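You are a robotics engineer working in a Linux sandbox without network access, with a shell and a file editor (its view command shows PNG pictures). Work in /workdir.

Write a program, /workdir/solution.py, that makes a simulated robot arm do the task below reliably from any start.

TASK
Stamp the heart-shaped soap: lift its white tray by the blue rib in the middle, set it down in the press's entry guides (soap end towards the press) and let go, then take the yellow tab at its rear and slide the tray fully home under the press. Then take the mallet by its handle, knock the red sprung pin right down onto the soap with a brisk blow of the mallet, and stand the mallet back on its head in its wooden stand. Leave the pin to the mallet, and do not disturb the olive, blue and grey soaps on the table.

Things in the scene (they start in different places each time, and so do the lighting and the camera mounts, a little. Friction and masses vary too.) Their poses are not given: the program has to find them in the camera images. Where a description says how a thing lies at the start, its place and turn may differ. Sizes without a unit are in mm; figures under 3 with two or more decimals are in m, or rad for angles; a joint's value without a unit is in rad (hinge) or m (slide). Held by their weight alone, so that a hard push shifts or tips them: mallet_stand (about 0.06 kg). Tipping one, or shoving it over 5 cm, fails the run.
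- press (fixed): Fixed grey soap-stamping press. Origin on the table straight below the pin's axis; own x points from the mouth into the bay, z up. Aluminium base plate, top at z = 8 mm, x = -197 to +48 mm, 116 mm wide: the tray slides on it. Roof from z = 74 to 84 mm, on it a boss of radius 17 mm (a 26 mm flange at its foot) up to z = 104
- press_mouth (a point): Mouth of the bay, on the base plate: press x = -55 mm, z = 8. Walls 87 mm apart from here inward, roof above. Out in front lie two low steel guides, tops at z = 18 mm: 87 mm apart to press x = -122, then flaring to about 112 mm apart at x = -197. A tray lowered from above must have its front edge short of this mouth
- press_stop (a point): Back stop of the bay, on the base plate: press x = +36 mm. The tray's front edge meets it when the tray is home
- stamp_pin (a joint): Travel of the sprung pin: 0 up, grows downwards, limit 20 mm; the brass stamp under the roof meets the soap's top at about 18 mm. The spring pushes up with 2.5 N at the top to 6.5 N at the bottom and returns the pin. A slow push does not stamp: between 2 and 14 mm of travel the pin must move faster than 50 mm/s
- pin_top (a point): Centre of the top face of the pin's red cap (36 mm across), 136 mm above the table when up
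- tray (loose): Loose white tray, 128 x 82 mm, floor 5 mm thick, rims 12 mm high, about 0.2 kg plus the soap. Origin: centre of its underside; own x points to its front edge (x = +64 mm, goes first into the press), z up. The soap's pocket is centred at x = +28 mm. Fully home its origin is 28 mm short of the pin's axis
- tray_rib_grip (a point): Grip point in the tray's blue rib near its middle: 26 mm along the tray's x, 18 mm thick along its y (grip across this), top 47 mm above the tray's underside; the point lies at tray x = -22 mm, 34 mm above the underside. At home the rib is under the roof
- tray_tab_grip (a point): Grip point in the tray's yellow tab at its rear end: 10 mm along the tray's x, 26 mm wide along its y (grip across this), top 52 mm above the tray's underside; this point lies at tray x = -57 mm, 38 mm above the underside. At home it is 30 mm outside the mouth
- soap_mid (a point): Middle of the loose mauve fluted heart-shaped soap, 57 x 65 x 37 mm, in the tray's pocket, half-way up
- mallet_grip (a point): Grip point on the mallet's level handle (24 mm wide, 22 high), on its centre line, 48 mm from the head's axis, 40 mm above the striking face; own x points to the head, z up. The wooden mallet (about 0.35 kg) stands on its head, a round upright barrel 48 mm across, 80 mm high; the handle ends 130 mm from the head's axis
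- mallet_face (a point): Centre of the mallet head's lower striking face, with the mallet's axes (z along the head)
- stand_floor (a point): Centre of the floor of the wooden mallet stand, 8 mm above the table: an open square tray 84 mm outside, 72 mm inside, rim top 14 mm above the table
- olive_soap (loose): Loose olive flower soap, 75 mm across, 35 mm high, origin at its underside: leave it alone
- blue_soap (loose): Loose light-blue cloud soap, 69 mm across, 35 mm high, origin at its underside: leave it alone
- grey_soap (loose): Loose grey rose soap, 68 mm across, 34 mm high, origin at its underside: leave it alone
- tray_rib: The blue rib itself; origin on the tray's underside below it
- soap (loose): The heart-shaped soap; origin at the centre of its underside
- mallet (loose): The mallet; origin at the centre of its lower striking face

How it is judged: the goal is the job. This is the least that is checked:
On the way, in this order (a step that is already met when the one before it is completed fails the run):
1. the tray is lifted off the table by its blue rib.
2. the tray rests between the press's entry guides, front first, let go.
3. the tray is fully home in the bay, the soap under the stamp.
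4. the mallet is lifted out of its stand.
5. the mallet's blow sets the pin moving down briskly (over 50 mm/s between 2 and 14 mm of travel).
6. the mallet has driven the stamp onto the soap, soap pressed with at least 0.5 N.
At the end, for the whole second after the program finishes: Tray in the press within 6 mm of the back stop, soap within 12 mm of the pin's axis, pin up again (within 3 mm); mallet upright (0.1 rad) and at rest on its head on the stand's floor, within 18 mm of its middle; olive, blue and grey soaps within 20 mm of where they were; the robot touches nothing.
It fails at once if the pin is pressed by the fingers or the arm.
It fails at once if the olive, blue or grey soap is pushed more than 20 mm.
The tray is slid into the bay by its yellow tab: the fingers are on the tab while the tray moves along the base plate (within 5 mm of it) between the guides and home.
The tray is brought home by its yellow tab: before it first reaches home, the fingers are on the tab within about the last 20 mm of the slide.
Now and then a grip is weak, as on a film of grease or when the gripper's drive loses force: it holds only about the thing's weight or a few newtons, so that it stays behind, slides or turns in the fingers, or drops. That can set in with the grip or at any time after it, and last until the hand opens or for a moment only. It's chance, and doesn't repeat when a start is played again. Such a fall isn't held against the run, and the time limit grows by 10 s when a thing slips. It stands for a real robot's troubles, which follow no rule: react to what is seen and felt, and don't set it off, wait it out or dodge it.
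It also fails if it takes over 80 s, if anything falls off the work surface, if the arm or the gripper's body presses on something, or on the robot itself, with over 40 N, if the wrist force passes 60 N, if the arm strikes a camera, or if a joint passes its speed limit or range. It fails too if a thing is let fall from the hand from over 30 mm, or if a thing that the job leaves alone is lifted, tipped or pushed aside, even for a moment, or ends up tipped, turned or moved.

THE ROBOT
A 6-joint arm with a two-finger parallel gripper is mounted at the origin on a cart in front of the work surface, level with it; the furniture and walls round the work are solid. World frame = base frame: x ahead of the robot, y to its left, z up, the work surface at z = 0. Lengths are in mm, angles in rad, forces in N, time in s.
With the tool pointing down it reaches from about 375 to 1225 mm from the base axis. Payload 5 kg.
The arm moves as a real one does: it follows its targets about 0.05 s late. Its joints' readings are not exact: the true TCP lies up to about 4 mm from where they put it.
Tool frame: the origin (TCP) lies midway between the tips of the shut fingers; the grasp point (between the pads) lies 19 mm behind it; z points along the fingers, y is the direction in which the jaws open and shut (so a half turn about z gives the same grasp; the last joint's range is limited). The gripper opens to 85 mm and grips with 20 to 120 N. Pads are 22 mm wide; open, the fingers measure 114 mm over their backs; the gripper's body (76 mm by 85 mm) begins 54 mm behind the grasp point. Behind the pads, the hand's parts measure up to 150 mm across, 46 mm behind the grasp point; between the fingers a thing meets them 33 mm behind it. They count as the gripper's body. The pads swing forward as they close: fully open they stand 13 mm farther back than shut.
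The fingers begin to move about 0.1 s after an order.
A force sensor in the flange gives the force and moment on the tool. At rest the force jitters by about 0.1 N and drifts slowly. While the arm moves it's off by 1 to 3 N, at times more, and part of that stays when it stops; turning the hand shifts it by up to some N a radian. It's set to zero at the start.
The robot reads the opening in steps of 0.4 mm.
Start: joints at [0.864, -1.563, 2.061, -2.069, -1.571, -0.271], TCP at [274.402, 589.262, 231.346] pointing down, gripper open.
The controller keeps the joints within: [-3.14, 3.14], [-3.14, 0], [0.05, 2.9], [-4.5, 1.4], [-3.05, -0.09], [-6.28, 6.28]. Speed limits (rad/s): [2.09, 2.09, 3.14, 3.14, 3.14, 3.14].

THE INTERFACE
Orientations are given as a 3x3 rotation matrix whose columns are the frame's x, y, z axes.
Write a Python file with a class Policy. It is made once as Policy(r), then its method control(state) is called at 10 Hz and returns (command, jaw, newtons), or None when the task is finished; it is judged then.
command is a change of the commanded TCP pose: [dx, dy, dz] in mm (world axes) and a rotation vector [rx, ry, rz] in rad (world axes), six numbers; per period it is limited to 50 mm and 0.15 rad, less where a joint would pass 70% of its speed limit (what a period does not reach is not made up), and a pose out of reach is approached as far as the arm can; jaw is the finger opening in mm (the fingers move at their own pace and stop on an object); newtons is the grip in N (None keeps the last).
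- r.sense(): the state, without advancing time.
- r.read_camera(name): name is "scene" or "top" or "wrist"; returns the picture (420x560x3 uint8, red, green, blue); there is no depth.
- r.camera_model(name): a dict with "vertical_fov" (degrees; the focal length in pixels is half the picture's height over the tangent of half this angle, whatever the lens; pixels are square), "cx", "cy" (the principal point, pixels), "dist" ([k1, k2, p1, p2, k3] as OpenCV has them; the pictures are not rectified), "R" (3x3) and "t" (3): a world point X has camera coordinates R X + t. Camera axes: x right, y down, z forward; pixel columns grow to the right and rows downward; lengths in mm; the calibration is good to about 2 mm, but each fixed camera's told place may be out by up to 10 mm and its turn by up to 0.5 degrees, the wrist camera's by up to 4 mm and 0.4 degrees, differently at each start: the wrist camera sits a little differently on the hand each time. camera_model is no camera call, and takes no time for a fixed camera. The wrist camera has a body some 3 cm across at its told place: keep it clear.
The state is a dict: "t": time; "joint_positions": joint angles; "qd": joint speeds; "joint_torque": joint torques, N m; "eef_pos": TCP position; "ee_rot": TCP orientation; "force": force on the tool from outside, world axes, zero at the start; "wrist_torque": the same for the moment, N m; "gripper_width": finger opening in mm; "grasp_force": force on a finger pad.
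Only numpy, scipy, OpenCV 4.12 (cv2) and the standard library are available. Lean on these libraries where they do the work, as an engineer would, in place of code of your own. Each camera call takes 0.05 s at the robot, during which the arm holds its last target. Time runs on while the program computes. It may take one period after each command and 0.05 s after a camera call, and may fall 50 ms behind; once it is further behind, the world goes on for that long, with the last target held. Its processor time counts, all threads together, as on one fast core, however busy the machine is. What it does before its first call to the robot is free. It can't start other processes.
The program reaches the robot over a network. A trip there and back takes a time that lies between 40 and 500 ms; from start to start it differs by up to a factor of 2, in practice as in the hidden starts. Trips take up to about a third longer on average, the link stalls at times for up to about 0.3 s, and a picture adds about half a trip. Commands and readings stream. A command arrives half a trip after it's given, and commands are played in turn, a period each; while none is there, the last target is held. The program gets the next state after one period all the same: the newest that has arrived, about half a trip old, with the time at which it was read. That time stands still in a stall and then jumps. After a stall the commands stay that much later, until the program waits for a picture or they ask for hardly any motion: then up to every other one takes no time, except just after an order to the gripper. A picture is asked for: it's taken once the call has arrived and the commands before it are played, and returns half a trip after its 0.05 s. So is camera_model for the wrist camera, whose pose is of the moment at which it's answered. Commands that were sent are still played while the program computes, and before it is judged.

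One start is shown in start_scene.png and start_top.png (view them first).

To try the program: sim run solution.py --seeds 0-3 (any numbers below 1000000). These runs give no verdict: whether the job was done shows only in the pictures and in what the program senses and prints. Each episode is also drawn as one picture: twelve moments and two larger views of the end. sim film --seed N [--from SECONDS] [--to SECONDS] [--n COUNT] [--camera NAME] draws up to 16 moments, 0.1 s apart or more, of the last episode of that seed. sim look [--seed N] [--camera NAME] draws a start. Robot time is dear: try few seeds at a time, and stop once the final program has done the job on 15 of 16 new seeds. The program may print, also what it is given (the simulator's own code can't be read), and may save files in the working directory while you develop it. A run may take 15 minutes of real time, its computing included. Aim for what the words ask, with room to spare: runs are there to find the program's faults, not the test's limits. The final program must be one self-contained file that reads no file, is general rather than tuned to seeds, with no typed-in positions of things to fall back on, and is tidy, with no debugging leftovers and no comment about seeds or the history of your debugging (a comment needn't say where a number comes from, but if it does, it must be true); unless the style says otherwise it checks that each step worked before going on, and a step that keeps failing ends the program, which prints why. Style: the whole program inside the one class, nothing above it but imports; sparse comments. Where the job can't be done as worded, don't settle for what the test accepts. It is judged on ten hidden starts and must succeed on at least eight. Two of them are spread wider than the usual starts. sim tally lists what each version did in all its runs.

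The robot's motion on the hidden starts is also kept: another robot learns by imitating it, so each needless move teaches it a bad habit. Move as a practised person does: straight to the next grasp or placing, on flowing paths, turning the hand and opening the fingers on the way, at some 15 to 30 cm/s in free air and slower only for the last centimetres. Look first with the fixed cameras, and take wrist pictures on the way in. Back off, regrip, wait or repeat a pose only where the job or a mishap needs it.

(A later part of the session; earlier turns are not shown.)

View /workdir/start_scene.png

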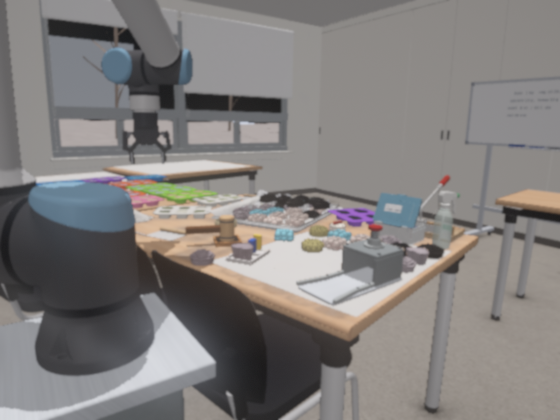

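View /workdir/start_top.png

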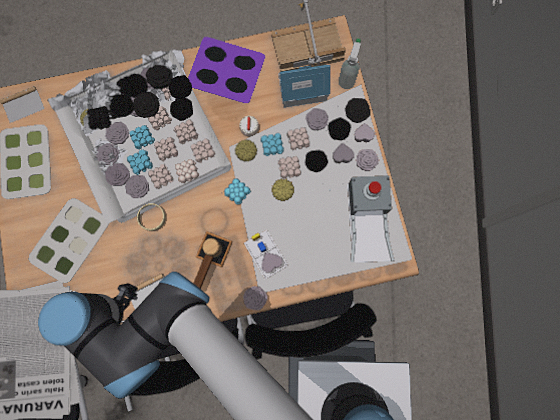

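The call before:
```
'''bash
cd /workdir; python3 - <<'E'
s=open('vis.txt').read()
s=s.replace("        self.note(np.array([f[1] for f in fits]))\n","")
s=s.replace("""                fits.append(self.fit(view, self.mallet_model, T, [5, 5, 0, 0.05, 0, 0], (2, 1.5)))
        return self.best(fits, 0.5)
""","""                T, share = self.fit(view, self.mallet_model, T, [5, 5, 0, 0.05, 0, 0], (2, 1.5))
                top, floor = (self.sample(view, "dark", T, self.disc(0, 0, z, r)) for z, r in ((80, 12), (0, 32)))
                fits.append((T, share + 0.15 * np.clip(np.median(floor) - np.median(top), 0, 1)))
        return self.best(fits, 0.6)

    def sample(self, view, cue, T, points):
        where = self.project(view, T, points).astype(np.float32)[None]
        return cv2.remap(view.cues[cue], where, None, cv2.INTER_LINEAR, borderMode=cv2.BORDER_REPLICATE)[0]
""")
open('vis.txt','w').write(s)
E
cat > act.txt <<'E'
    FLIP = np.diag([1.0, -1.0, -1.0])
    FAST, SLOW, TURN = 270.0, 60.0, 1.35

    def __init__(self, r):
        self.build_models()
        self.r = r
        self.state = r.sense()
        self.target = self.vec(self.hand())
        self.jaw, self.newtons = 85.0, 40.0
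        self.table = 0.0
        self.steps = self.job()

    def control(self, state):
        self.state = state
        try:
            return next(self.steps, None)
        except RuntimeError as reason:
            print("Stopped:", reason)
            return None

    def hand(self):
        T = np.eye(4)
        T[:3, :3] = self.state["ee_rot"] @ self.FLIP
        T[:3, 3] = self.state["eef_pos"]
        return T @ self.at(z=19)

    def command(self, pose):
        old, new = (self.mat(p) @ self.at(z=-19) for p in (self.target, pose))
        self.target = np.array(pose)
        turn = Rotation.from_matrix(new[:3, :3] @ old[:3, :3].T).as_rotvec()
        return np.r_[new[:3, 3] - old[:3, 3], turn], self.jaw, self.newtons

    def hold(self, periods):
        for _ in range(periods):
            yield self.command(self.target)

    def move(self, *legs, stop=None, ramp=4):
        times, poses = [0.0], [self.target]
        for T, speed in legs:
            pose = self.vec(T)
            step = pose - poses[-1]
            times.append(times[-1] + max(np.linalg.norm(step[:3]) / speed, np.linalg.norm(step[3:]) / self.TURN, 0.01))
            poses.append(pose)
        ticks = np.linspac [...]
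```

View /workdir/m.png

```text
                                                            seed 0: ran (26.11 s, 0.46 s of it while the program computed)
  peaks (forces smoothed over 0.04 s; joint_speed as a share of its limit): {'wrist_N': 41.26, 'joint_speed': 0.43}
  printed:
    d/run_a_217281280.pkl
seed 0 drawn, picture: /workdir/pics/film_3_0.png
1 run
view 0 t 0.12 lag [0.01 0.01 0.01]
    tray_model [490.729, 460.871, 0.0, -0.926, 0.0, 0.0] share 0.82 d [0.67 0.06 0.   1.18 0.   0.  ]
    press_model [627.673, 13.865, 0.0, -0.201, 0.0, 0.0] share 0.94 d [-0.9  -1.03  0.    0.02  0.    0.  ]
view 1 t 0.52 lag [0.   0.01 0.  ]
    ? [275.211, 586.563, 252.985, 1.136, -0.0, 0.001] share 0.93 d [-0.1   0.13 -0.36  0.04 -0.    0.04]
view 2 t 2.65 lag [ 0.08 -0.1  -0.15]
    tray_model [480.972, 460.385, -3.305, -0.933, 0.0, 0.0] share 0.90 d [-0.48 -0.59 -3.31 -0.41  0.    0.  ]
view 3 t 4.39 lag [0.1  0.08 0.11]
view 4 t 6.76 lag [-0.22 -0.08 -0.25]
    tray_model [545.033, 175.748, 131.312, -0.212, 0.01, 0.001] share 0.70 d [-0.13  0.22 -0.12 -0.59  0.54  0.06]
    press_model [621.365, 19.303, -4.819, -0.189, 0.0, 0.0] share 0.86 d [ 0.23  1.57 -1.51  0.72  0.    0.  ]
    press_marks [621.593, 18.81, -5.504, -0.19, 0.0, 0.0] share 0.85 d [ 0.32 -0.44 -0.68 -0.08  0.    0.  ]
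view 5 t 8.42 lag [-0.26  0.08 -0.24]
view 6 t 10.77 lag [-0.36  0.11 -0.16]
    tray_model [489.993, 44.194, 4.498, -0.193, 0.0, 0.0] share 0.67 d [ 0.97  0.05 -0.2  -0.14  0.    0.  ]
    press_marks [622.289, 18.836, -3.144, -0.19, 0.0, 0.0] share 0.91 d [0.68 0.16 0.16 0.02 0.   0.  ]
view 7 t 10.93 lag [-0.03  0.01 -0.  ]
    mallet_model [400.73, 307.21, 8.0, 2.568, 0.0, 0.0] share 0.71 d [-0.38  2.09  0.    1.78  0.    0.  ]
    mallet_model [531.709, 224.037, 8.0, -0.551, 0.0, 0.0] share 0.84 d [-4.51 -2.13  0.   -1.53  0.    0.  ]
view 8 t 13.43 lag [-0.35  0.16  0.19]
view 9 t 15.59 lag [-0.09  0.2  -0.03]
    mallet_model [523.135, 226.752, 5.371, -0.565, 0.0, 0.0] share 0.88 d [ 1.27  0.32  0.68 -0.77  0.    0.  ]
view 10 t 17.41 lag [0.11 0.01 0.1 ]
view 11 t 19.51 lag [-0.15 -0.17 -0.35]
    mallet_model [621.455, 18.673, 166.562, -0.566, 0.019, 0.009] share 0.51 d [ 0.02  0.06 -0.75 -0.08  1.06  0.55]
view 12 t 22.47 lag [-0.33 -0.04 -0.33]
    mallet_model [522.625, 226.541, 33.501, -0.563, 0.015, 0.003] share 0.79 d [-0.04 -0.22 -0.83  0.06  0.82  0.23]
view 13 t 24.72 lag [0.19 0.08 0.36]
    mallet_model [523.673, 226.074, 6.179, -0.577, 0.0, 0.0] share 0.91 d [ 0.82 -0.28  1.48 -0.7   0.    0.  ]
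0.00 [276.11 588.35 249.26   1.12] [274.4  589.26 250.35] F [0. 0. 0.] M [-0. -0.  0.] 46 85.4 0.0
0.68 [282.31 585.09 245.34   1.05] [274.42 589.25 250.34] F [-0.31  0.06  0.11] M [0.   0.03 0.01] 46 85.4 0.0
0.78 [292.99 579.47 238.59   0.94] [275.68 588.63 249.6 ] F [-1.79  0.86  0.09] M [0.05 0.09 0.  ] 46 84.2 0.0
0.89 [305.38 572.94 230.76   0.81] [281.61 585.53 245.89] F [-1.32  0.3  -1.88] M [0.07 0.13 0.  ] 46 68.7 0.0
0.99 [317.78 566.41 222.92   0.68] [291.08 580.6  239.95] F [ 0.26  0.86 -0.77] M [ 0.03  0.04 -0.01] 46 54.0 0.0
1.08 [330.17 559.89 215.09   0.56] [302.16 574.73 232.88] F [0.81 1.13 0.34] M [-0.01 -0.03 -0.01] 46 46.1 0.0
1.18 [342.56 553.36 207.26   0.43] [314.61 568.13 224.95] F [ 2.4  -0.83 -0.16] M [ 0.   -0.06 -0.02] 46 46.1 0.0
1.29 [354.95 546.84 199.42   0.3 ] [328.05 561.05 216.45] F [ 0.94 -2.33 -0.09] M [-0.07 -0.07 -0.01] 46 46.1 0.0
1.38 [367.35 540.31 191.59   0.17] [338.39 555.61 209.91] F [ 2.78 -0.21 -1.98] M [-0.07 -0.1  -0.03] 46 46.1 0.0
1.48 [379.74 533.78 183.75   0.04] [351.81 548.54 201.43] F [ 4.04 -2.12  0.35] M [-0.1  -0.11 -0.03] 46 46.1 0.0
1.58 [392.13 527.26 175.92  -0.09] [364.21 542.01 193.59] F [ 4.47 -2.01  0.3 ] M [-0.11 -0.16 -0.05] 46 46.1 0.0
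1.68 [404.53 520.73 168.09  -0.22] [376.6  535.49 185.76] F [ 3.82 -4.25 -0.33] M [-0.14 -0.15 -0.05] 46 46.1 0.0
1.78 [416.92 514.21 160.25  -0.35] [389.   528.97 177.94] F [ 2.37 -3.83 -0.02] M [-0.15 -0.15 -0.05] 46 46.1 0.0
1.88 [429.31 507.68 152.42  -0.47] [401.39 522.43 170.1 ] F [ 5.26 -5.91 -0.65] M [-0.18 -0.16 -0.07] 46 46.1 0.0
1.98 [441.7  501.15 144.58  -0.6 ] [412.74 516.45 162.91] F [ 4.9  -7.09  0.03] M [-0.19 -0.17 -0.08] 46 46.1 0.0
2.09 [454.1  494.63 136.75  -0.73] [427.2  508.84 153.78] F [ 4.52 -6.76 -0.61] M [-0.24 -0.13 -0.08] 46 46.1 0.0
2.18 [464.78 489.   130.    -0.84] [438.56 502.85 146.59] F [ 3.16 -7.72 -0.37] M [-0.26 -0.16 -0.09] 46 46.1 0.0
2.28 [470.97 485.74 126.08  -0.91] [450.95 496.33 138.77] F [ 5.8  -6.52  0.39] M [-0.25 -0.18 -0.08] 46 46.1 0.0
2.38 [472.69 484.84 125.    -0.93] [462.08 490.43 131.69] F [ 3.38 -9.82 -1.23] M [-0.31 -0.18 -0.09] 46 46.1 0.0
2.48 [472.48 484.55 122.55  -0.93] [472.76 484.74 124.85] F [  3.57 -10.5   -1.25] M [-0.37 -0.18 -0.11] 46 46.1 0.0
2.83 [471.75 483.52 113.67  -0.93] [472.71 484.84 124.91] F [ 3.72 -9.86  0.37] M [-0.33 -0.12 -0.1 ] 46 46.1 0.0
2.93 [470.49 481.74  98.36  -0.93] [472.59 484.63 122.68] F [ 4.2  -9.2   1.81] M [-0.3  -0.13 -0.1 ] 46 46.1 0.0
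3.02 [469.16 479.88  81.03  -0.93] [472.08 483.85 115.48] F [  3.44 -11.33   1.93] M [-0.37 -0.09 -0.1 ] 46 46.1 0.0
3.13 [468.28 478.64  64.99  -0.93] [470.81 482.06  99.95] F [  3.19 -10.7    0.66] M [-0.38 -0.1  -0.1 ] 46 46.1 0.0
3.23 [467.93 478.14  51.45  -0.93] [469.39 480.14  82.76] F [  4.17 -10.99  -1.05] M [-0.37 -0.1  -0.11] 46 46.1 0.0
3.34 [467.87 478.06  41.45  -0.93] [468.28 478.67  65.19] F [  3.2  -11.38  -1.27] M [-0.38 -0.08 -0.1 ] 46 46.1 0.0
3.43 [467.87 478.06  35.29  -0.93] [467.92 478.15  52.67] F [  2.87 -10.08  -0.54] M [-0.36 -0.09 -0.11] 46 46.1 0.0
3.53 [467.87 478.06  32.44  -0.93] [467.78 478.    42.34] F [ 4.06 -9.44 -2.5 ] M [-0.31 -0.13 -0.1 ] 46 46.1 0.0
3.63 [467.87 478.06  31.69  -0.93] [467.75 477.98  35.74] F [  3.3  -10.77  -2.28] M [-0.36 -0.14 -0.11] 46 46.1 0.0
3.73 [467.87 478.06  31.69  -0.93] [467.77 477.99  32.56] F [ 3.65 -9.82 -1.28] M [-0.33 -0.13 -0.11] 0.0 46.1 0.0
3.83 [467.87 478.06  31.69  -0.93] [467.81 478.02  31.65] F [  3.56 -10.46  -0.19] M [-0.34 -0.12 -0.11] 0.0 46.1 0.0
3.93 [467.87 478.06  31.69  -0.93] [467.84 478.05  31.64] F [  3.09 -10.18  -0.4 ] M [-0.34 -0.11 -0.1 ] 0.0 43.7 0.0
4.03 [467.87 478.06  31.69  -0.93] [467.87 478.06  31.68] F [  2.99 -10.03   0.04] M [-0.34 -0.11 -0.11] 0.0 29.0 0.0
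4.13 [467.87 478.06  31.69  -0.93] [467.97 478.13  31.83] F [  4.3  -10.05  -0.32] M [-0.19 -0.23 -0.09] 0.0 17.5 39.4
4.23 [467.87 478.06  34.63  -0.93] [467.97 478.13  31.81] F [ 4.03 -9.96  1.18] M [-0.34 -0.12 -0.09] 0.0 17.5 39.6
4.49 [467.87 478.06  45.24  -0.93] [467.92 478.1   31.88] F [ 4.27 -9.85 -2.81] M [-0.29 -0.24 -0.09] 0.0 17.5 39.2
4.59 [467.87 478.06  63.54  -0.93] [467.57 477.89  34.31] F [  3.87 -10.01  -6.59] M [-0.22 -0.09 -0.1 ] 0.0 17.5 39.0
4.69 [467.87 478.06  84.76  -0.93] [467.45 477.79  43.94] F [  3.38 -10.8   -5.57] M [-0.21 -0.12 -0.11] 0.0 17.5 39.0
4.79 [467.87 478.06 105.99  -0.93] [467.5  477.82  61.32] F [  2.71 -10.02  -5.38] M [-0.25 -0.04 -0.09] 0.0 17.5 39.0
4.90 [467.87 478.06 127.22  -0.93] [467.65 477.94  84.21] F [  3.88 -11.11  -3.  ] M [-0.27 -0.04 -0.1 ] 0.0 17.5 39.1
4.99 [468.29 475.79 146.57  -0.93] [467.72 477.98 103.84] F [ 4.62 -9.8  -3.22] M [-0.26 -0.04 -0.09] 0.0 17.5 39.1
5.10 [470.07 466.32 159.94  -0.9 ] [467.77 477.84 126.75] F [ 1.33 -8.99 -4.  ] M [-0.14  0.   -0.1 ] 0.0 17.5 39.1
5.19 [473.59 447.58 165.64  -0.86] [468.22 475.74 144.53] F [ 1.91 -9.42 -1.71] M [ 0.16  0.11 -0.1 ] 0.0 17.5 39.1
5.29 [478.15 423.25 166.69  -0.8 ] [469.98 467.02 158.64] F [ 2.96 -6.68 -1.6 ] M [ 0.35  0.17 -0.09] 0.0 17.5 39.1
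5.39 [482.96 397.64 166.69  -0.74] [473.31 449.3  165.18] F [ 2.31 -6.43 -3.36] M [ 0.1  0.1 -0.1] 0.0 17.5 39.1
5.48 [487.76 372.04 166.69  -0.67] [477.37 427.6  166.62] F [  2.99 -10.1   -3.3 ] M [-0.18 -0.01 -0.1 ] 0.0 17.5 39.1
5.58 [492.57 346.43 166.69  -0.61] [482.04 402.05 166.57] F [ 2.53 -8.98 -2.37] M [-0.24 -0.03 -0.1 ] 0.0 17.5 39.1
5.69 [497.37 320.83 166.69  -0.55] [487.2  374.23 166.48] F [ 4.56 -8.06 -1.45] M [-0.22 -0.03 -0.09] 0.0 17.5 39.1
5.80 [502.18 295.22 166.69  -0.48] [492.09 348.03 166.43] F [ 4.61 -6.87 -3.46] M [-0.01 -0.04 -0.08] 0.0 17.5 39.1
5.89 [506.98 269.62 166.69  -0.42] [496.05 327.34 166.5 ] F [ 4.82 -9.45 -2.01] M [-0.17 -0.11 -0.09] 0.0 17.5 39.1
5.99 [511.79 244.01 166.69  -0.36] [500.82 301.74 166.46] F [ 6.42 -6.31 -2.61] M [-0.2  -0.11 -0.07] 0.0 17.5 39.1
6.08 [516.59 218.41 166.69  -0.3 ] [505.24 278.25 166.47] F [ 4.74 -5.6  -4.07] M [-0.19 -0.11 -0.07] 0.0 17.5 39.1
6.19 [520.74 196.34 166.69  -0.24] [510.44 250.52 166.47] F [ 4.52 -8.29 -2.46] M [-0.22 -0.11 -0.07] 0.0 17.5 39.1
6.29 [523.14 183.54 166.69  -0.21] [515.27 224.94 166.5 ] F [ 3.41 -8.03 -1.91] M [-0.23 -0.12 -0.06] 0.0 17.5 39.1
6.39 [523.8  180.   166.69  -0.2 ] [519.53 201.91 166.47] F [ 4.88 -7.72 -3.93] M [-0.39 -0.12 -0.07] 0.0 17.5 39.1
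6.49 [523.8  180.   166.69  -0.2 ] [522.38 186.58 166.46] F [ 3.57 -7.05 -4.18] M [-0.38 -0.1  -0.06] 0.0 17.5 39.1
6.59 [522.38 176.69 166.14  -0.2 ] [523.59 179.91 166.45] F [ 4.55 -6.16 -3.53] M [-0.24 -0.1  -0.07] 0.0 17.5 39.1
6.93 [517.25 164.72 164.14  -0.2 ] [523.54 179.94 166.44] F [ 4.94 -3.54 -3.18] M [ 0.09 -0.15 -0.06] 0.0 17.5 39.1
7.04 [508.41 144.08 160.69  -0.2 ] [522.21 176.69 165.94] F [ 5.88 -2.47 -2.45] M [ 0.42 -0.28 -0.05] 0.0 17.5 39.1
7.14 [498.14 120.14 156.68  -0.2 ] [517.5  165.58 164.11] F [ 5.58 -0.93 -1.51] M [ 0.47 -0.26 -0.04] 0.0 17.5 39.1
7.23 [487.88  96.2  152.68  -0.19] [509.91 147.74 161.15] F [ 5.5  -1.76 -3.99] M [ 0.15 -0.16 -0.05] 0.0 17.5 39.1
7.33 [478.33  73.93 147.58  -0.19] [499.83 124.32 157.2 ] F [ 5.33 -5.66 -3.39] M [-0.1  -0.07 -0.07] 0.0 17.5 39.1
7.43 [471.37  57.7  138.58  -0.19] [489.5  100.33 153.15] F [ 4.53 -5.47 -2.77] M [-0.26 -0.05 -0.08] 0.0 17.5 39.1
7.54 [468.12  50.12 123.97  -0.19] [479.23  76.54 147.88] F [ 3.21 -6.2  -3.94] M [-0.46  0.22 -0.08] 0.0 17.5 39.1
7.65 [467.42  48.49 105.5   -0.19] [472.08  59.41 139.17] F [ 2.55 -9.25 -1.  ] M [-0.66  0.14 -0.08] 0.0 17.5 39.2
7.74 [467.42  48.49  85.98  -0.19] [468.67  51.33 126.49] F [ 3.02 -7.3  -1.47] M [-0.57  0.15 -0.09] 0.0 17.5 39.2
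7.84 [467.42  48.49  69.15  -0.19] [467.49  48.63 108.68] F [ 4.84 -5.97 -2.07] M [-0.28  0.   -0.07] 0.0 17.5 39.2
7.94 [467.42  48.49  59.39  -0.19] [467.32  48.43  89.28] F [ 3.83 -5.63 -2.69] M [-0.19 -0.09 -0.06] 0.0 17.5 39.1
8.04 [467.42  48.49  56.69  -0.19] [467.16  48.54  71.88] F [ 5.7  -5.04 -5.45] M [-0.14 -0.23 -0.07] 0.0 17.5 39.1
8.14 [467.42  48.49  56.69  -0.19] [467.    48.59  60.7 ] F [ 4.55 -5.74 -4.92] M [-0.14 -0.2  -0.06] 0.0 17.5 39.1
8.25 [467.42  48.49  54.99  -0.19] [467.16  48.57  56.46] F [ 4.45 -6.6  -3.7 ] M [-0.2  -0.09 -0.06] 0.0 17.5 39.1
8.51 [467.42  48.49  51.59  -0.19] [467.2   48.56  56.45] F [ 4.42 -5.4  -2.03] M [-0.15 -0.09 -0.07] 0.0 17.5 39.1
8.61 [467.42  48.49  48.19  -0.19] [467.23  48.56  55.05] F [ 4.31 -6.53 -3.35] M [-0.19 -0.04 -0.07] 0.0 17.5 39.2
8.71 [467.42  48.49  44.79  -0.19] [467.27  48.55  52.11] F [ 4.81 -6.14 -2.42] M [-0.16 -0.1  -0.06] 0.0 17.5 39.2
8.81 [467.42  48.49  41.39  -0.19] [467.2   48.56  48.63] F [ 4.97 -5.45 -3.5 ] M [-0.15 -0.09 -0.06] 0.0 17.5 39.2
8.90 [467.42  48.49  39.69  -0.19] [467.2   48.56  45.5 ] F [ 4.68 -6.2  -3.48] M [-0.17 -0.08 -0.07] 0.0 17.5 39.1
9.01 [467.42  48.49  39.69  -0.19] [467.2   48.56  41.84] F [ 4.4  -6.2  -2.96] M [-0.18 -0.1  -0.07] 0.0 17.5 39.1
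9.12 [467.42  48.49  39.69  -0.19] [467.21  48.56  39.73] F [ 2.84 -6.54  2.34] M [-0.11 -0.17 -0.06] 0.0 17.5 40.0
9.22 [467.42  48.49  39.69  -0.19] [467.51  48.49  39.71] F [ 3.48 -5.86  2.58] M [-0.   -0.2  -0.03] 0.0 17.5 40.0
9.31 [467.42  48.49  38.69  -0.19] [467.52  48.5   39.75] F [ 4.07 -5.74  1.89] M [ 0.01 -0.31 -0.03] 0.0 17.5 39.8
9.41 [467.42  48.49  38.69  -0.19] [467.52  48.5   39.75] F [ 3.44 -5.57  2.42] M [-0.02 -0.15 -0.02] 0.0 17.5 39.8
9.45 [467.42  48.49  38.69  -0.19] [467.57  48.49  39.56] F [ 1.81 -6.5   8.59] M [-0.1   0.04 -0.06] 0.0 17.5 40.7
9.60 [467.42  48.49  38.69  -0.19] [468.29  48.34  39.34] F [ 0.59 -5.55 19.23] M [0.67 0.54 0.  ] 0.0 17.5 42.2
9.71 [467.42  48.49  38.69  -0.19] [468.29  48.35  39.36] F [ 1.4  -5.51 17.55] M [0.65 0.34 0.01] 46 17.5 42.0
9.80 [467.42  48.49  38.69  -0.19] [468.3   48.35  39.37] F [ 1.44 -5.48 17.42] M [0.64 0.33 0.  ] 46 17.5 42.0
9.92 [467.42  48.49  38.69  -0.19] [468.06  48.38  39.19] F [ 4.83 -5.77  0.18] M [-0.18 -0.17 -0.07] 46 21.0 0.0
10.01 [465.84  48.8   38.93  -0.19] [467.47  48.49  38.76] F [ 4.34 -6.46 -0.04] M [-0.21 -0.16 -0.06] 46 34.5 0.0
10.11 [460.11  49.9   39.76  -0.19] [467.42  48.5   38.72] F [ 4.98 -6.15 -0.07] M [-0.19 -0.24 -0.06] 46 45.7 0.0
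10.20 [450.24  51.8   41.19  -0.19] [466.33  48.69  38.88] F [ 4.66 -5.45 -1.5 ] M [-0.14 -0.17 -0.06] 46 46.1 0.0
10.31 [440.37  53.7   42.63  -0.19] [461.55  49.56  39.76] F [ 6.4  -6.42 -0.17] M [-0.15 -0.28 -0.06] 46 46.1 0.0
10.41 [434.64  54.8   43.46  -0.19] [452.56  51.27  41.04] F [ 3.89 -5.01  1.21] M [-0.12  0.05 -0.08] 46 46.1 0.0
10.51 [433.05  55.11  43.69  -0.19] [442.28  53.33  42.31] F [ 3.54 -6.35  2.21] M [-0.08  0.36 -0.1 ] 46 46.1 0.0
10.61 [433.05  55.11  43.69  -0.19] [433.03  55.12  43.69] F [ 4.19 -6.56  1.74] M [-0.08  0.42 -0.11] 0.0 46.1 0.0
11.07 [433.05  55.11  43.69  -0.19] [433.06  55.11  43.7 ] F [ 4.79 -5.26  1.6 ] M [-0.05  0.32 -0.1 ] 0.0 46.1 0.0
11.17 [433.05  55.11  43.69  -0.19] [433.05  55.12  43.7 ] F [ 4.65 -5.39  1.51] M [-0.05  0.31 -0.1 ] 0.0 43.7 0.0
11.27 [433.05  55.11  43.69  -0.19] [433.06  55.11  43.7 ] F [ 4.77 -5.33  1.45] M [-0.06  0.31 -0.1 ] 0.0 29.0 0.0
11.37 [433.05  55.11  43.69  -0.19] [433.22  55.11  43.82] F [ 3.47 -4.93  5.33] M [ 0.28  0.28 -0.02] 0.0 25.4 25.0
11.47 [434.74  54.78  43.69  -0.19] [433.22  55.11  43.84] F [ 3.56 -4.89  5.01] M [ 0.28  0.27 -0.01] 0.0 25.4 25.0
11.57 [440.84  53.61  43.69  -0.19] [433.23  55.11  43.83] F [ 3.53 -4.94  5.28] M [ 0.26  0.3  -0.02] 0.0 25.4 25.0
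11.67 [451.36  51.58  43.69  -0.19] [434.41  54.91  43.82] F [ 2.54 -5.79  6.17] M [ 0.24  0.45 -0.06] 0.0 25.4 25.1
11.77 [463.56  49.24  43.69  -0.19] [439.26  53.98  43.79] F [ 2.4  -5.94  5.01] M [ 0.2   0.49 -0.06] 0.0 25.4 25.0
11.86 [475.76  46.89  43.69  -0.19] [447.7   52.35  43.81] F [ 2.17 -5.93  4.98] M [ 0.23  0.44 -0.06] 0.0 25.4 24.9
11.97 [487.96  44.54  43.69  -0.19] [461.49  49.66  43.83] F [ 3.1  -6.32  5.13] M [ 0.24  0.42 -0.05] 0.0 25.4 25.0
12.07 [500.16  42.19  43.69  -0.19] [472.75  47.49  43.83] F [ 3.66 -5.58  5.45] M [ 0.25  0.4  -0.06] 0.0 25.4 25.1
12.17 [511.95  39.92  43.69  -0.19] [484.97  45.15  43.83] F [ 2.49 -5.57  4.15] M [ 0.25  0.44 -0.04] 0.0 25.4 25.1
12.27 [521.9   38.    43.69  -0.19] [497.19  42.79  43.85] F [ 1.88 -4.36  5.27] M [ 0.28  0.44 -0.04] 0.0 25.4 25.1
12.37 [528.79  36.68  43.69  -0.19] [509.11  40.5   43.86] F [ 3.02 -4.65  5.68] M [ 0.29  0.37 -0.04] 0.0 25.4 25.1
12.47 [532.78  35.91  43.69  -0.19] [520.38  38.32  43.87] F [ 3.76 -4.81  6.72] M [ 0.29  0.25 -0.04] 0.0 25.4 25.1
12.56 [534.66  35.55  43.69  -0.19] [526.77  37.08  43.89] F [ 2.62 -3.95  6.42] M [ 0.3   0.4  -0.03] 0.0 25.4 25.2
12.68 [535.18  35.45  43.69  -0.19] [532.41  36.    43.94] F [ 2.98 -5.28  6.95] M [ 0.34  0.29 -0.02] 0.0 25.4 25.3
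12.76 [535.67  35.35  43.69  -0.19] [534.4   35.62  43.96] F [ 2.54 -4.52  8.81] M [ 0.38  0.34 -0.01] 0.0 25.4 25.4
12.86 [536.16  35.26  43.69  -0.19] [535.35  35.45  43.97] F [ 2.97 -5.01  8.2 ] M [ 0.35  0.34 -0.03] 0.0 25.4 25.4
12.97 [536.65  35.16  43.69  -0.19] [535.84  35.36  43.97] F [ 3.04 -5.54  8.74] M [ 0.35  0.34 -0.03] 0.0 25.4 25.4
13.07 [536.65  35.16  43.69  -0.19] [536.2   35.31  43.92] F [-5.72 -3.76 18.55] M [ 0.68  2.   -0.11] 0.0 25.4 26.9
13.17 [536.65  35.16  43.69  -0.19] [536.32  35.32  43.88] F [-20.83  -2.04  35.54] M [ 0.91  4.68 -0.22] 0.0 25.8 29.2
13.27 [536.65  35.16  43.69  -0.19] [536.31  35.33  43.88] F [-18.81  -2.89  32.78] M [ 0.77  4.33 -0.24] 46 25.8 29.0
13.53 [536.65  35.16  43.69  -0.19] [536.31  35.33  43.88] F [-18.3   -2.84  32.13] M [ 0.79  4.24 -0.23] 46 25.8 28.9
13.63 [536.65  35.16  43.69  -0.19] [536.32  35.34  43.81] F [ 4.78 -7.    0.63] M [-0.18  0.33 -0.14] 46 28.2 0.0
13.73 [536.24  35.24  46.81  -0.19] [536.64  35.19  43.76] F [ 5.1  -6.05  1.3 ] M [-0.08  0.31 -0.11] 46 42.5 0.0
13.83 [534.73  35.53  58.06  -0.19] [536.61  35.18  43.73] F [ 4.74 -6.24  0.34] M [-0.08  0.32 -0.11] 46 46.1 0.0
13.93 [532.13  36.03  77.45  -0.19] [536.16  35.25  46.2 ] F [ 3.89 -6.23 -1.03] M [-0.07  0.35 -0.11] 46 46.1 0.0
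14.03 [529.12  36.61  99.96  -0.19] [534.68  35.54  55.63] F [ 4.09 -4.76 -0.29] M [-0.04  0.29 -0.1 ] 46 46.1 0.0
14.13 [526.1   37.19 122.47  -0.19] [532.37  35.97  73.39] F [ 3.99 -5.53  0.05] M [-0.1   0.24 -0.1 ] 46 46.1 0.0
14.24 [522.97  39.88 142.83  -0.19] [529.44  36.56  97.57] F [ 4.51 -5.97  0.39] M [-0.11  0.13 -0.09] 46 46.1 0.0
14.33 [519.44  49.37 156.31  -0.21] [526.81  37.1  118.44] F [ 4.53 -6.4   1.66] M [-0.25  0.06 -0.09] 46 46.1 0.0
14.43 [515.4   67.72 160.8   -0.24] [523.78  39.44 139.34] F [ 4.59 -7.41 -0.58] M [-0.48 -0.04 -0.09] 46 46.1 0.0
14.53 [511.05  91.51 159.77  -0.28] [520.5   47.64 154.34] F [ 4.91 -8.45  1.74] M [-0.6  -0.09 -0.07] 46 46.1 0.0
14.63 [506.63 116.57 157.45  -0.32] [516.68  64.33 160.59] F [ 4.93 -8.6  -0.13] M [-0.46 -0.14 -0.07] 46 46.1 0.0
14.73 [502.21 141.63 155.13  -0.36] [512.28  87.21 160.38] F [ 4.32 -7.72  0.36] M [-0.3  -0.16 -0.08] 46 46.1 0.0
14.82 [497.78 166.69 152.81  -0.4 ] [508.   110.09 158.22] F [ 3.46 -6.28  0.07] M [-0.24 -0.19 -0.08] 46 46.1 0.0
14.93 [493.36 191.75 150.49  -0.45] [503.46 135.23 155.77] F [ 4.69 -8.23 -1.36] M [-0.24 -0.18 -0.07] 46 46.1 0.0
15.03 [488.93 216.82 148.17  -0.49] [498.64 162.4  153.22] F [ 4.14 -8.58 -0.15] M [-0.28 -0.15 -0.08] 46 46.1 0.0
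15.13 [485.12 238.41 146.17  -0.52] [494.23 187.46 150.93] F [ 2.06 -7.36 -0.64] M [-0.29 -0.13 -0.07] 46 46.1 0.0
15.24 [482.91 250.95 145.02  -0.55] [489.43 214.46 148.42] F [ 5.21 -5.73 -1.32] M [-0.11 -0.12 -0.09] 46 46.1 0.0
15.33 [482.3  254.41 144.69  -0.55] [485.83 234.64 146.55] F [ 3.19 -4.51 -2.07] M [ 0.15 -0.12 -0.09] 46 46.1 0.0
15.43 [482.31 254.29 141.97  -0.55] [482.2  254.6  144.66] F [ 4.69 -5.76 -0.98] M [ 0.12 -0.11 -0.09] 46 46.1 0.0
15.69 [482.38 253.86 132.09  -0.55] [482.29 254.49 144.59] F [ 5.56 -8.43  0.1 ] M [-0.27 -0.18 -0.1 ] 46 46.1 0.0
15.80 [482.47 253.19 115.56  -0.56] [482.51 254.31 141.63] F [ 4.64 -7.27  1.75] M [-0.24 -0.16 -0.08] 46 46.1 0.0
15.88 [482.55 252.67  97.78  -0.56] [482.6  253.99 134.23] F [ 5.06 -7.7  -1.34] M [-0.3  -0.11 -0.09] 46 46.1 0.0
15.99 [482.58 252.47  81.78  -0.56] [482.76 253.4  118.79] F [ 3.33 -8.36  1.15] M [-0.29 -0.12 -0.09] 46 46.1 0.0
16.08 [482.58 252.43  67.6   -0.56] [482.69 252.85 102.49] F [ 5.98 -7.94 -0.28] M [-0.25 -0.17 -0.09] 46 46.1 0.0
16.19 [482.58 252.43  56.22  -0.56] [482.58 252.51  84.5 ] F [ 5.59 -8.59 -0.9 ] M [-0.28 -0.18 -0.1 ] 46 46.1 0.0
16.29 [482.58 252.43  48.87  -0.56] [482.56 252.43  69.99] F [ 5.09 -9.22 -0.65] M [-0.26 -0.17 -0.08] 46 46.1 0.0
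16.39 [482.58 252.43  45.51  -0.56] [482.53 252.42  58.11] F [ 3.86 -9.19 -0.9 ] M [-0.26 -0.19 -0.08] 46 46.1 0.0
16.49 [482.58 252.43  44.69  -0.56] [482.45 252.4   50.05] F [ 5.14 -7.44 -2.18] M [-0.23 -0.22 -0.09] 46 46.1 0.0
16.58 [482.58 252.43  44.69  -0.56] [482.43 252.4   47.94] F [ 4.56 -7.96  0.24] M [-0.26 -0.18 -0.08] 0.0 46.1 0.0
16.69 [482.58 252.43  44.69  -0.56] [482.51 252.42  45.27] F [ 3.57 -7.66 -0.72] M [-0.26 -0.13 -0.09] 0.0 46.1 0.0
16.80 [482.58 252.43  44.69  -0.56] [482.52 252.42  44.6 ] F [ 4.46 -7.84 -0.62] M [-0.27 -0.15 -0.08] 0.0 46.1 0.0
16.89 [482.58 252.43  44.69  -0.56] [482.57 252.44  44.67] F [ 4.76 -8.09 -0.58] M [-0.27 -0.16 -0.08] 0.0 37.7 0.0
16.98 [482.58 252.43  44.69  -0.56] [482.54 252.42  44.67] F [ 5.07 -6.18  1.96] M [ 0.08 -0.31 -0.29] 0.0 24.2 10.0
17.09 [482.58 252.43  44.69  -0.56] [482.7  252.44  44.81] F [ 3.82 -8.46  2.9 ] M [-0.4  -0.04 -0.08] 0.0 23.0 68.1
17.19 [482.58 252.43  47.89  -0.56] [482.7  252.44  44.8 ] F [ 3.85 -8.42  2.78] M [-0.41 -0.05 -0.08] 0.0 23.0 68.2
17.51 [482.58 252.43  59.43  -0.56] [482.68 252.44  44.85] F [ 5.54 -8.54 -0.24] M [-0.33 -0.5  -0.07] 0.0 23.0 68.1
17.61 [482.58 252.43  79.34  -0.56] [482.25 252.38  47.16] F [ 4.84 -6.68 -7.07] M [-0.11 -0.13 -0.08] 0.0 23.0 68.5
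17.71 [482.58 252.43 102.43  -0.56] [482.05 252.34  56.92] F [ 4.   -7.23 -6.22] M [-0.09 -0.17 -0.08] 0.0 23.0 68.4
17.81 [482.58 252.43 125.53  -0.56] [482.09 252.34  75.21] F [ 4.9  -8.49 -4.76] M [-0.17 -0.09 -0.08] 0.0 23.0 68.4
17.91 [482.58 252.43 148.62  -0.56] [482.28 252.4   97.94] F [ 4.8  -7.31 -4.1 ] M [-0.22 -0.06 -0.1 ] 0.0 23.0 68.4
18.01 [482.58 252.43 171.72  -0.56] [482.39 252.42 121.24] F [ 4.2  -7.47 -5.05] M [-0.21 -0.07 -0.09] 0.0 23.0 68.4
18.11 [483.9  249.66 192.05  -0.56] [482.4  252.43 144.37] F [ 4.02 -7.93 -4.7 ] M [-0.22 -0.03 -0.08] 0.0 23.0 68.4
18.22 [488.88 239.14 204.71  -0.56] [482.45 252.32 169.29] F [ 2.5  -9.03 -3.27] M [-0.03  0.1  -0.07] 0.0 23.0 68.4
18.32 [497.88 220.13 208.92  -0.56] [483.78 249.67 189.84] F [ 2.31 -4.79 -0.91] M [ 0.31  0.29 -0.08] 0.0 23.0 68.4
18.38 [508.77 197.12 209.16  -0.56] [486.33 244.73 198.55] F [ 5.53 -6.29 -1.68] M [-0.09 -0.07 -0.08] 0.0 23.0 68.4
18.51 [519.89 173.64 208.94  -0.56] [496.09 224.05 208.38] F [  6.48 -15.16  -3.38] M [-1.4  -0.43 -0.13] 0.0 23.0 68.5
18.61 [531.01 150.16 208.71  -0.56] [503.12 208.97 209.02] F [ 2.91 -4.63 -4.8 ] M [ 0.04  0.08 -0.08] 0.0 23.0 68.5
18.70 [542.13 126.68 208.49  -0.56] [513.11 187.73 208.85] F [ 5.41 -8.56 -4.6 ] M [-0.19 -0.04 -0.09] 0.0 23.0 68.5
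18.81 [553.24 103.19 208.26  -0.56] [525.22 162.16 208.55] F [ 5.9  -5.14 -3.42] M [-0.16 -0.08 -0.08] 0.0 23.0 68.5
18.91 [564.36  79.71 208.03  -0.56] [536.34 138.66 208.25] F [ 5.51 -8.16 -3.76] M [-0.18 -0.08 -0.09] 0.0 23.0 68.5
19.01 [573.94  59.48 207.84  -0.56] [547.46 115.19 208.07] F [ 3.85 -8.65 -4.73] M [-0.14 -0.05 -0.07] 0.0 23.0 68.5
19.11 [579.5   47.74 207.73  -0.56] [558.58  91.71 207.85] F [ 3.83 -8.03 -3.89] M [-0.14 -0.07 -0.08] 0.0 23.0 68.5
19.21 [581.04  44.49 207.69  -0.56] [568.97  69.72 207.65] F [ 4.55 -7.64 -2.67] M [-0.19 -0.11 -0.09] 0.0 23.0 68.5
19.31 [581.04  44.49 201.69  -0.56] [580.89  44.32 207.35] F [ 3.12 -8.69 -4.19] M [-0.26 -0.08 -0.08] 0.0 23.0 68.5
19.60 [581.04  44.49 189.69  -0.56] [580.84  44.47 207.14] F [ 5.06 -6.9  -1.61] M [-0.13 -0.05 -0.09] 0.0 23.0 68.5
19.70 [581.04  44.49 173.69  -0.56] [580.99  44.52 201.99] F [ 4.17 -8.52 -1.89] M [-0.18 -0.   -0.09] 0.0 23.0 68.5
19.80 [581.04  44.49 153.19  -0.56] [580.93  44.55 190.55] F [ 3.88 -7.35 -2.41] M [-0.16 -0.01 -0.1 ] 0.0 23.0 68.5
19.90 [581.04  44.49 153.19  -0.56] [580.96  44.54 174.87] F [ 2.91 -8.71 -1.41] M [-0.16 -0.02 -0.1 ] 0.0 23.0 68.5
20.00 [581.04  44.49 153.19  -0.56] [581.11  44.49 155.95] F [ 6.54 -7.9  -6.  ] M [-0.33 -0.66 -0.06] 0.0 23.0 69.2
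20.10 [581.04  44.49 153.19  -0.56] [581.81  44.28 153.74] F [ 5.28 -8.15 10.04] M [-0.59 -0.58 -0.11] 0.0 23.0 70.4
20.19 [581.04  44.49 155.94  -0.56] [581.77  44.29 153.86] F [ 6.46 -8.16  6.49] M [-0.59 -0.85 -0.07] 0.0 23.0 69.9
20.30 [581.04  44.49 165.86  -0.56] [581.7  44.3 153.9] F [ 6.55 -8.    5.49] M [-0.52 -0.87 -0.07] 0.0 23.0 69.8
20.41 [580.64  45.34 182.28  -0.56] [581.23  44.42 156.12] F [ 5.87 -8.2  -1.43] M [-0.37 -0.54 -0.08] 0.0 23.0 69.2
20.50 [578.    50.92 197.61  -0.56] [580.97  44.51 164.  ] F [ 5.06 -9.08 -2.07] M [-0.4  -0.48 -0.08] 0.0 23.0 69.0
20.61 [571.21  65.25 205.85  -0.56] [580.32  45.5  180.24] F [ 6.45 -9.97 -4.95] M [-0.51 -0.18 -0.1 ] 0.0 23.0 68.6
20.71 [560.92  86.97 208.1   -0.56] [578.02  50.69 195.73] F [  6.31 -11.71  -3.34] M [-0.81 -0.28 -0.1 ] 0.0 23.0 68.6
20.81 [549.46 111.19 208.34  -0.56] [571.87  64.07 204.99] F [  4.07 -12.38  -1.46] M [-0.75 -0.21 -0.11] 0.0 23.0 68.6
20.90 [537.99 135.41 208.57  -0.56] [562.85  83.09 207.78] F [ 4.35 -9.75 -5.21] M [-0.39 -0.03 -0.1 ] 0.0 23.0 68.6
21.00 [526.52 159.63 208.8   -0.56] [551.39 107.   208.16] F [ 3.4  -8.65 -4.01] M [-0.21 -0.03 -0.08] 0.0 23.0 68.6
21.10 [515.06 183.84 209.04  -0.56] [539.79 131.32 208.25] F [ 5.68 -7.99 -3.51] M [-0.21 -0.02 -0.08] 0.0 23.0 68.6
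21.20 [503.59 208.06 209.27  -0.56] [528.31 155.54 208.48] F [ 4.55 -9.2  -2.35] M [-0.24 -0.02 -0.09] 0.0 23.0 68.6
21.30 [493.18 230.04 207.28  -0.56] [516.84 179.75 208.7 ] F [ 3.24 -6.94 -4.4 ] M [-0.22  0.01 -0.08] 0.0 23.0 68.6
21.40 [486.07 245.06 198.38  -0.56] [505.43 203.92 208.92] F [ 4.67 -5.69 -4.04] M [-0.08  0.01 -0.08] 0.0 23.0 68.6
21.50 [483.11 251.32 180.77  -0.56] [494.85 226.24 207.34] F [ 3.57 -5.76 -3.06] M [ 0.2   0.19 -0.08] 0.0 23.0 68.6
21.60 [482.58 252.43 158.06  -0.56] [487.23 242.57 199.83] F [ 2.66 -4.52 -1.48] M [ 0.3   0.32 -0.08] 0.0 23.0 68.6
21.70 [482.58 252.43 134.24  -0.56] [483.56 250.48 183.92] F [ 2.53 -6.92 -2.08] M [ 0.1   0.2  -0.08] 0.0 23.0 68.6
21.79 [482.58 252.43 110.42  -0.56] [482.64 252.41 163.94] F [ 4.12 -6.35 -2.44] M [-0.15 -0.   -0.09] 0.0 23.0 68.6
21.90 [482.58 252.43  89.9   -0.56] [482.42 252.53 138.17] F [ 3.75 -7.69 -2.42] M [-0.19  0.01 -0.09] 0.0 23.0 68.6
22.00 [482.58 252.43  77.99  -0.56] [482.39 252.46 114.31] F [ 4.22 -7.44 -3.36] M [-0.18 -0.07 -0.09] 0.0 23.0 68.6
22.10 [482.58 252.43  74.69  -0.56] [482.25 252.4   93.15] F [ 5.29 -8.89 -4.33] M [-0.12 -0.16 -0.08] 0.0 23.0 68.6
22.15 [482.58 252.43  72.49  -0.56] [482.26 252.39  74.36] F [ 4.32 -7.74 -5.5 ] M [-0.17  0.03 -0.09] 0.0 23.0 68.6
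22.57 [482.58 252.43  65.89  -0.56] [482.33 252.42  74.3 ] F [ 4.68 -7.51 -2.43] M [-0.18 -0.07 -0.08] 0.0 23.0 68.6
22.68 [482.58 252.43  57.51  -0.56] [482.42 252.44  72.08] F [ 4.29 -8.35 -2.4 ] M [-0.17 -0.05 -0.09] 0.0 23.0 68.6
22.77 [482.58 252.43  51.09  -0.56] [482.44 252.44  66.34] F [ 3.96 -7.77 -1.62] M [-0.16 -0.02 -0.08] 0.0 23.0 68.6
22.87 [482.58 252.43  47.33  -0.56] [482.36 252.42  58.21] F [ 5.47 -6.5  -4.67] M [-0.16 -0.04 -0.09] 0.0 23.0 68.6
22.97 [482.58 252.43  45.35  -0.56] [482.23 252.39  51.61] F [ 3.63 -9.33 -5.04] M [-0.27 -0.03 -0.1 ] 0.0 23.0 68.6
23.07 [482.58 252.43  44.69  -0.56] [482.23 252.39  47.42] F [ 4.44 -9.05 -3.58] M [-0.21 -0.06 -0.09] 0.0 23.0 68.6
23.17 [482.58 252.43  44.69  -0.56] [482.23 252.39  45.39] F [ 4.41 -7.37 -4.64] M [-0.16 -0.07 -0.08] 0.0 23.0 68.6
23.27 [482.58 252.43  44.69  -0.56] [482.25 252.39  44.51] F [ 2.98 -7.28 -1.91] M [-0.14  0.16 -0.08] 0.0 23.0 68.8
23.37 [482.58 252.43  44.69  -0.56] [482.35 252.41  44.5 ] F [ 3.73 -7.52 -1.93] M [-0.24  0.08 -0.09] 46 23.0 68.9
23.47 [482.58 252.43  44.69  -0.56] [482.35 252.41  44.52] F [ 3.92 -7.77 -2.69] M [-0.24 -0.01 -0.09] 46 23.0 68.7
23.57 [482.58 252.43  44.69  -0.56] [482.35 252.41  44.52] F [ 3.94 -7.77 -0.46] M [-0.26 -0.07 -0.09] 46 25.4 0.0
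23.67 [482.29 252.62  47.8   -0.56] [482.57 252.43  44.68] F [ 3.79 -8.31 -0.34] M [-0.28 -0.14 -0.09] 46 40.1 0.0
23.76 [481.23 253.29  59.05  -0.56] [482.58 252.44  44.71] F [ 4.26 -8.23 -0.38] M [-0.27 -0.17 -0.09] 46 46.1 0.0
23.87 [479.41 254.44  78.44  -0.56] [482.25 252.57  47.26] F [ 4.76 -8.03 -2.21] M [-0.26 -0.24 -0.09] 46 46.1 0.0
23.97 [477.3  255.78 100.94  -0.56] [481.21 253.11  56.85] F [ 5.08 -8.67 -3.2 ] M [-0.26 -0.2  -0.08] 46 46.1 0.0
24.06 [475.48 256.93 120.34  -0.56] [479.71 254.07  73.  ] F [ 3.87 -7.61 -2.24] M [-0.26 -0.19 -0.09] 46 46.1 0.0
24.06 [474.43 257.6  131.59  -0.56] [479.71 254.07  73.  ] F [ 3.87 -7.61 -2.24] M [-0.26 -0.19 -0.09] 46 46.1 0.0
24.06 [474.13 257.78 134.69  -0.56] [479.71 254.07  73.  ] F [ 3.87 -7.61 -2.24] M [-0.26 -0.19 -0.09] 46 46.1 0.0
24.36 [474.13 257.78 134.69  -0.56] [474.32 257.86 135.06] F [ 6.17 -8.13 -4.03] M [-0.24 -0.41 -0.09] 46 46.1 0.0
```

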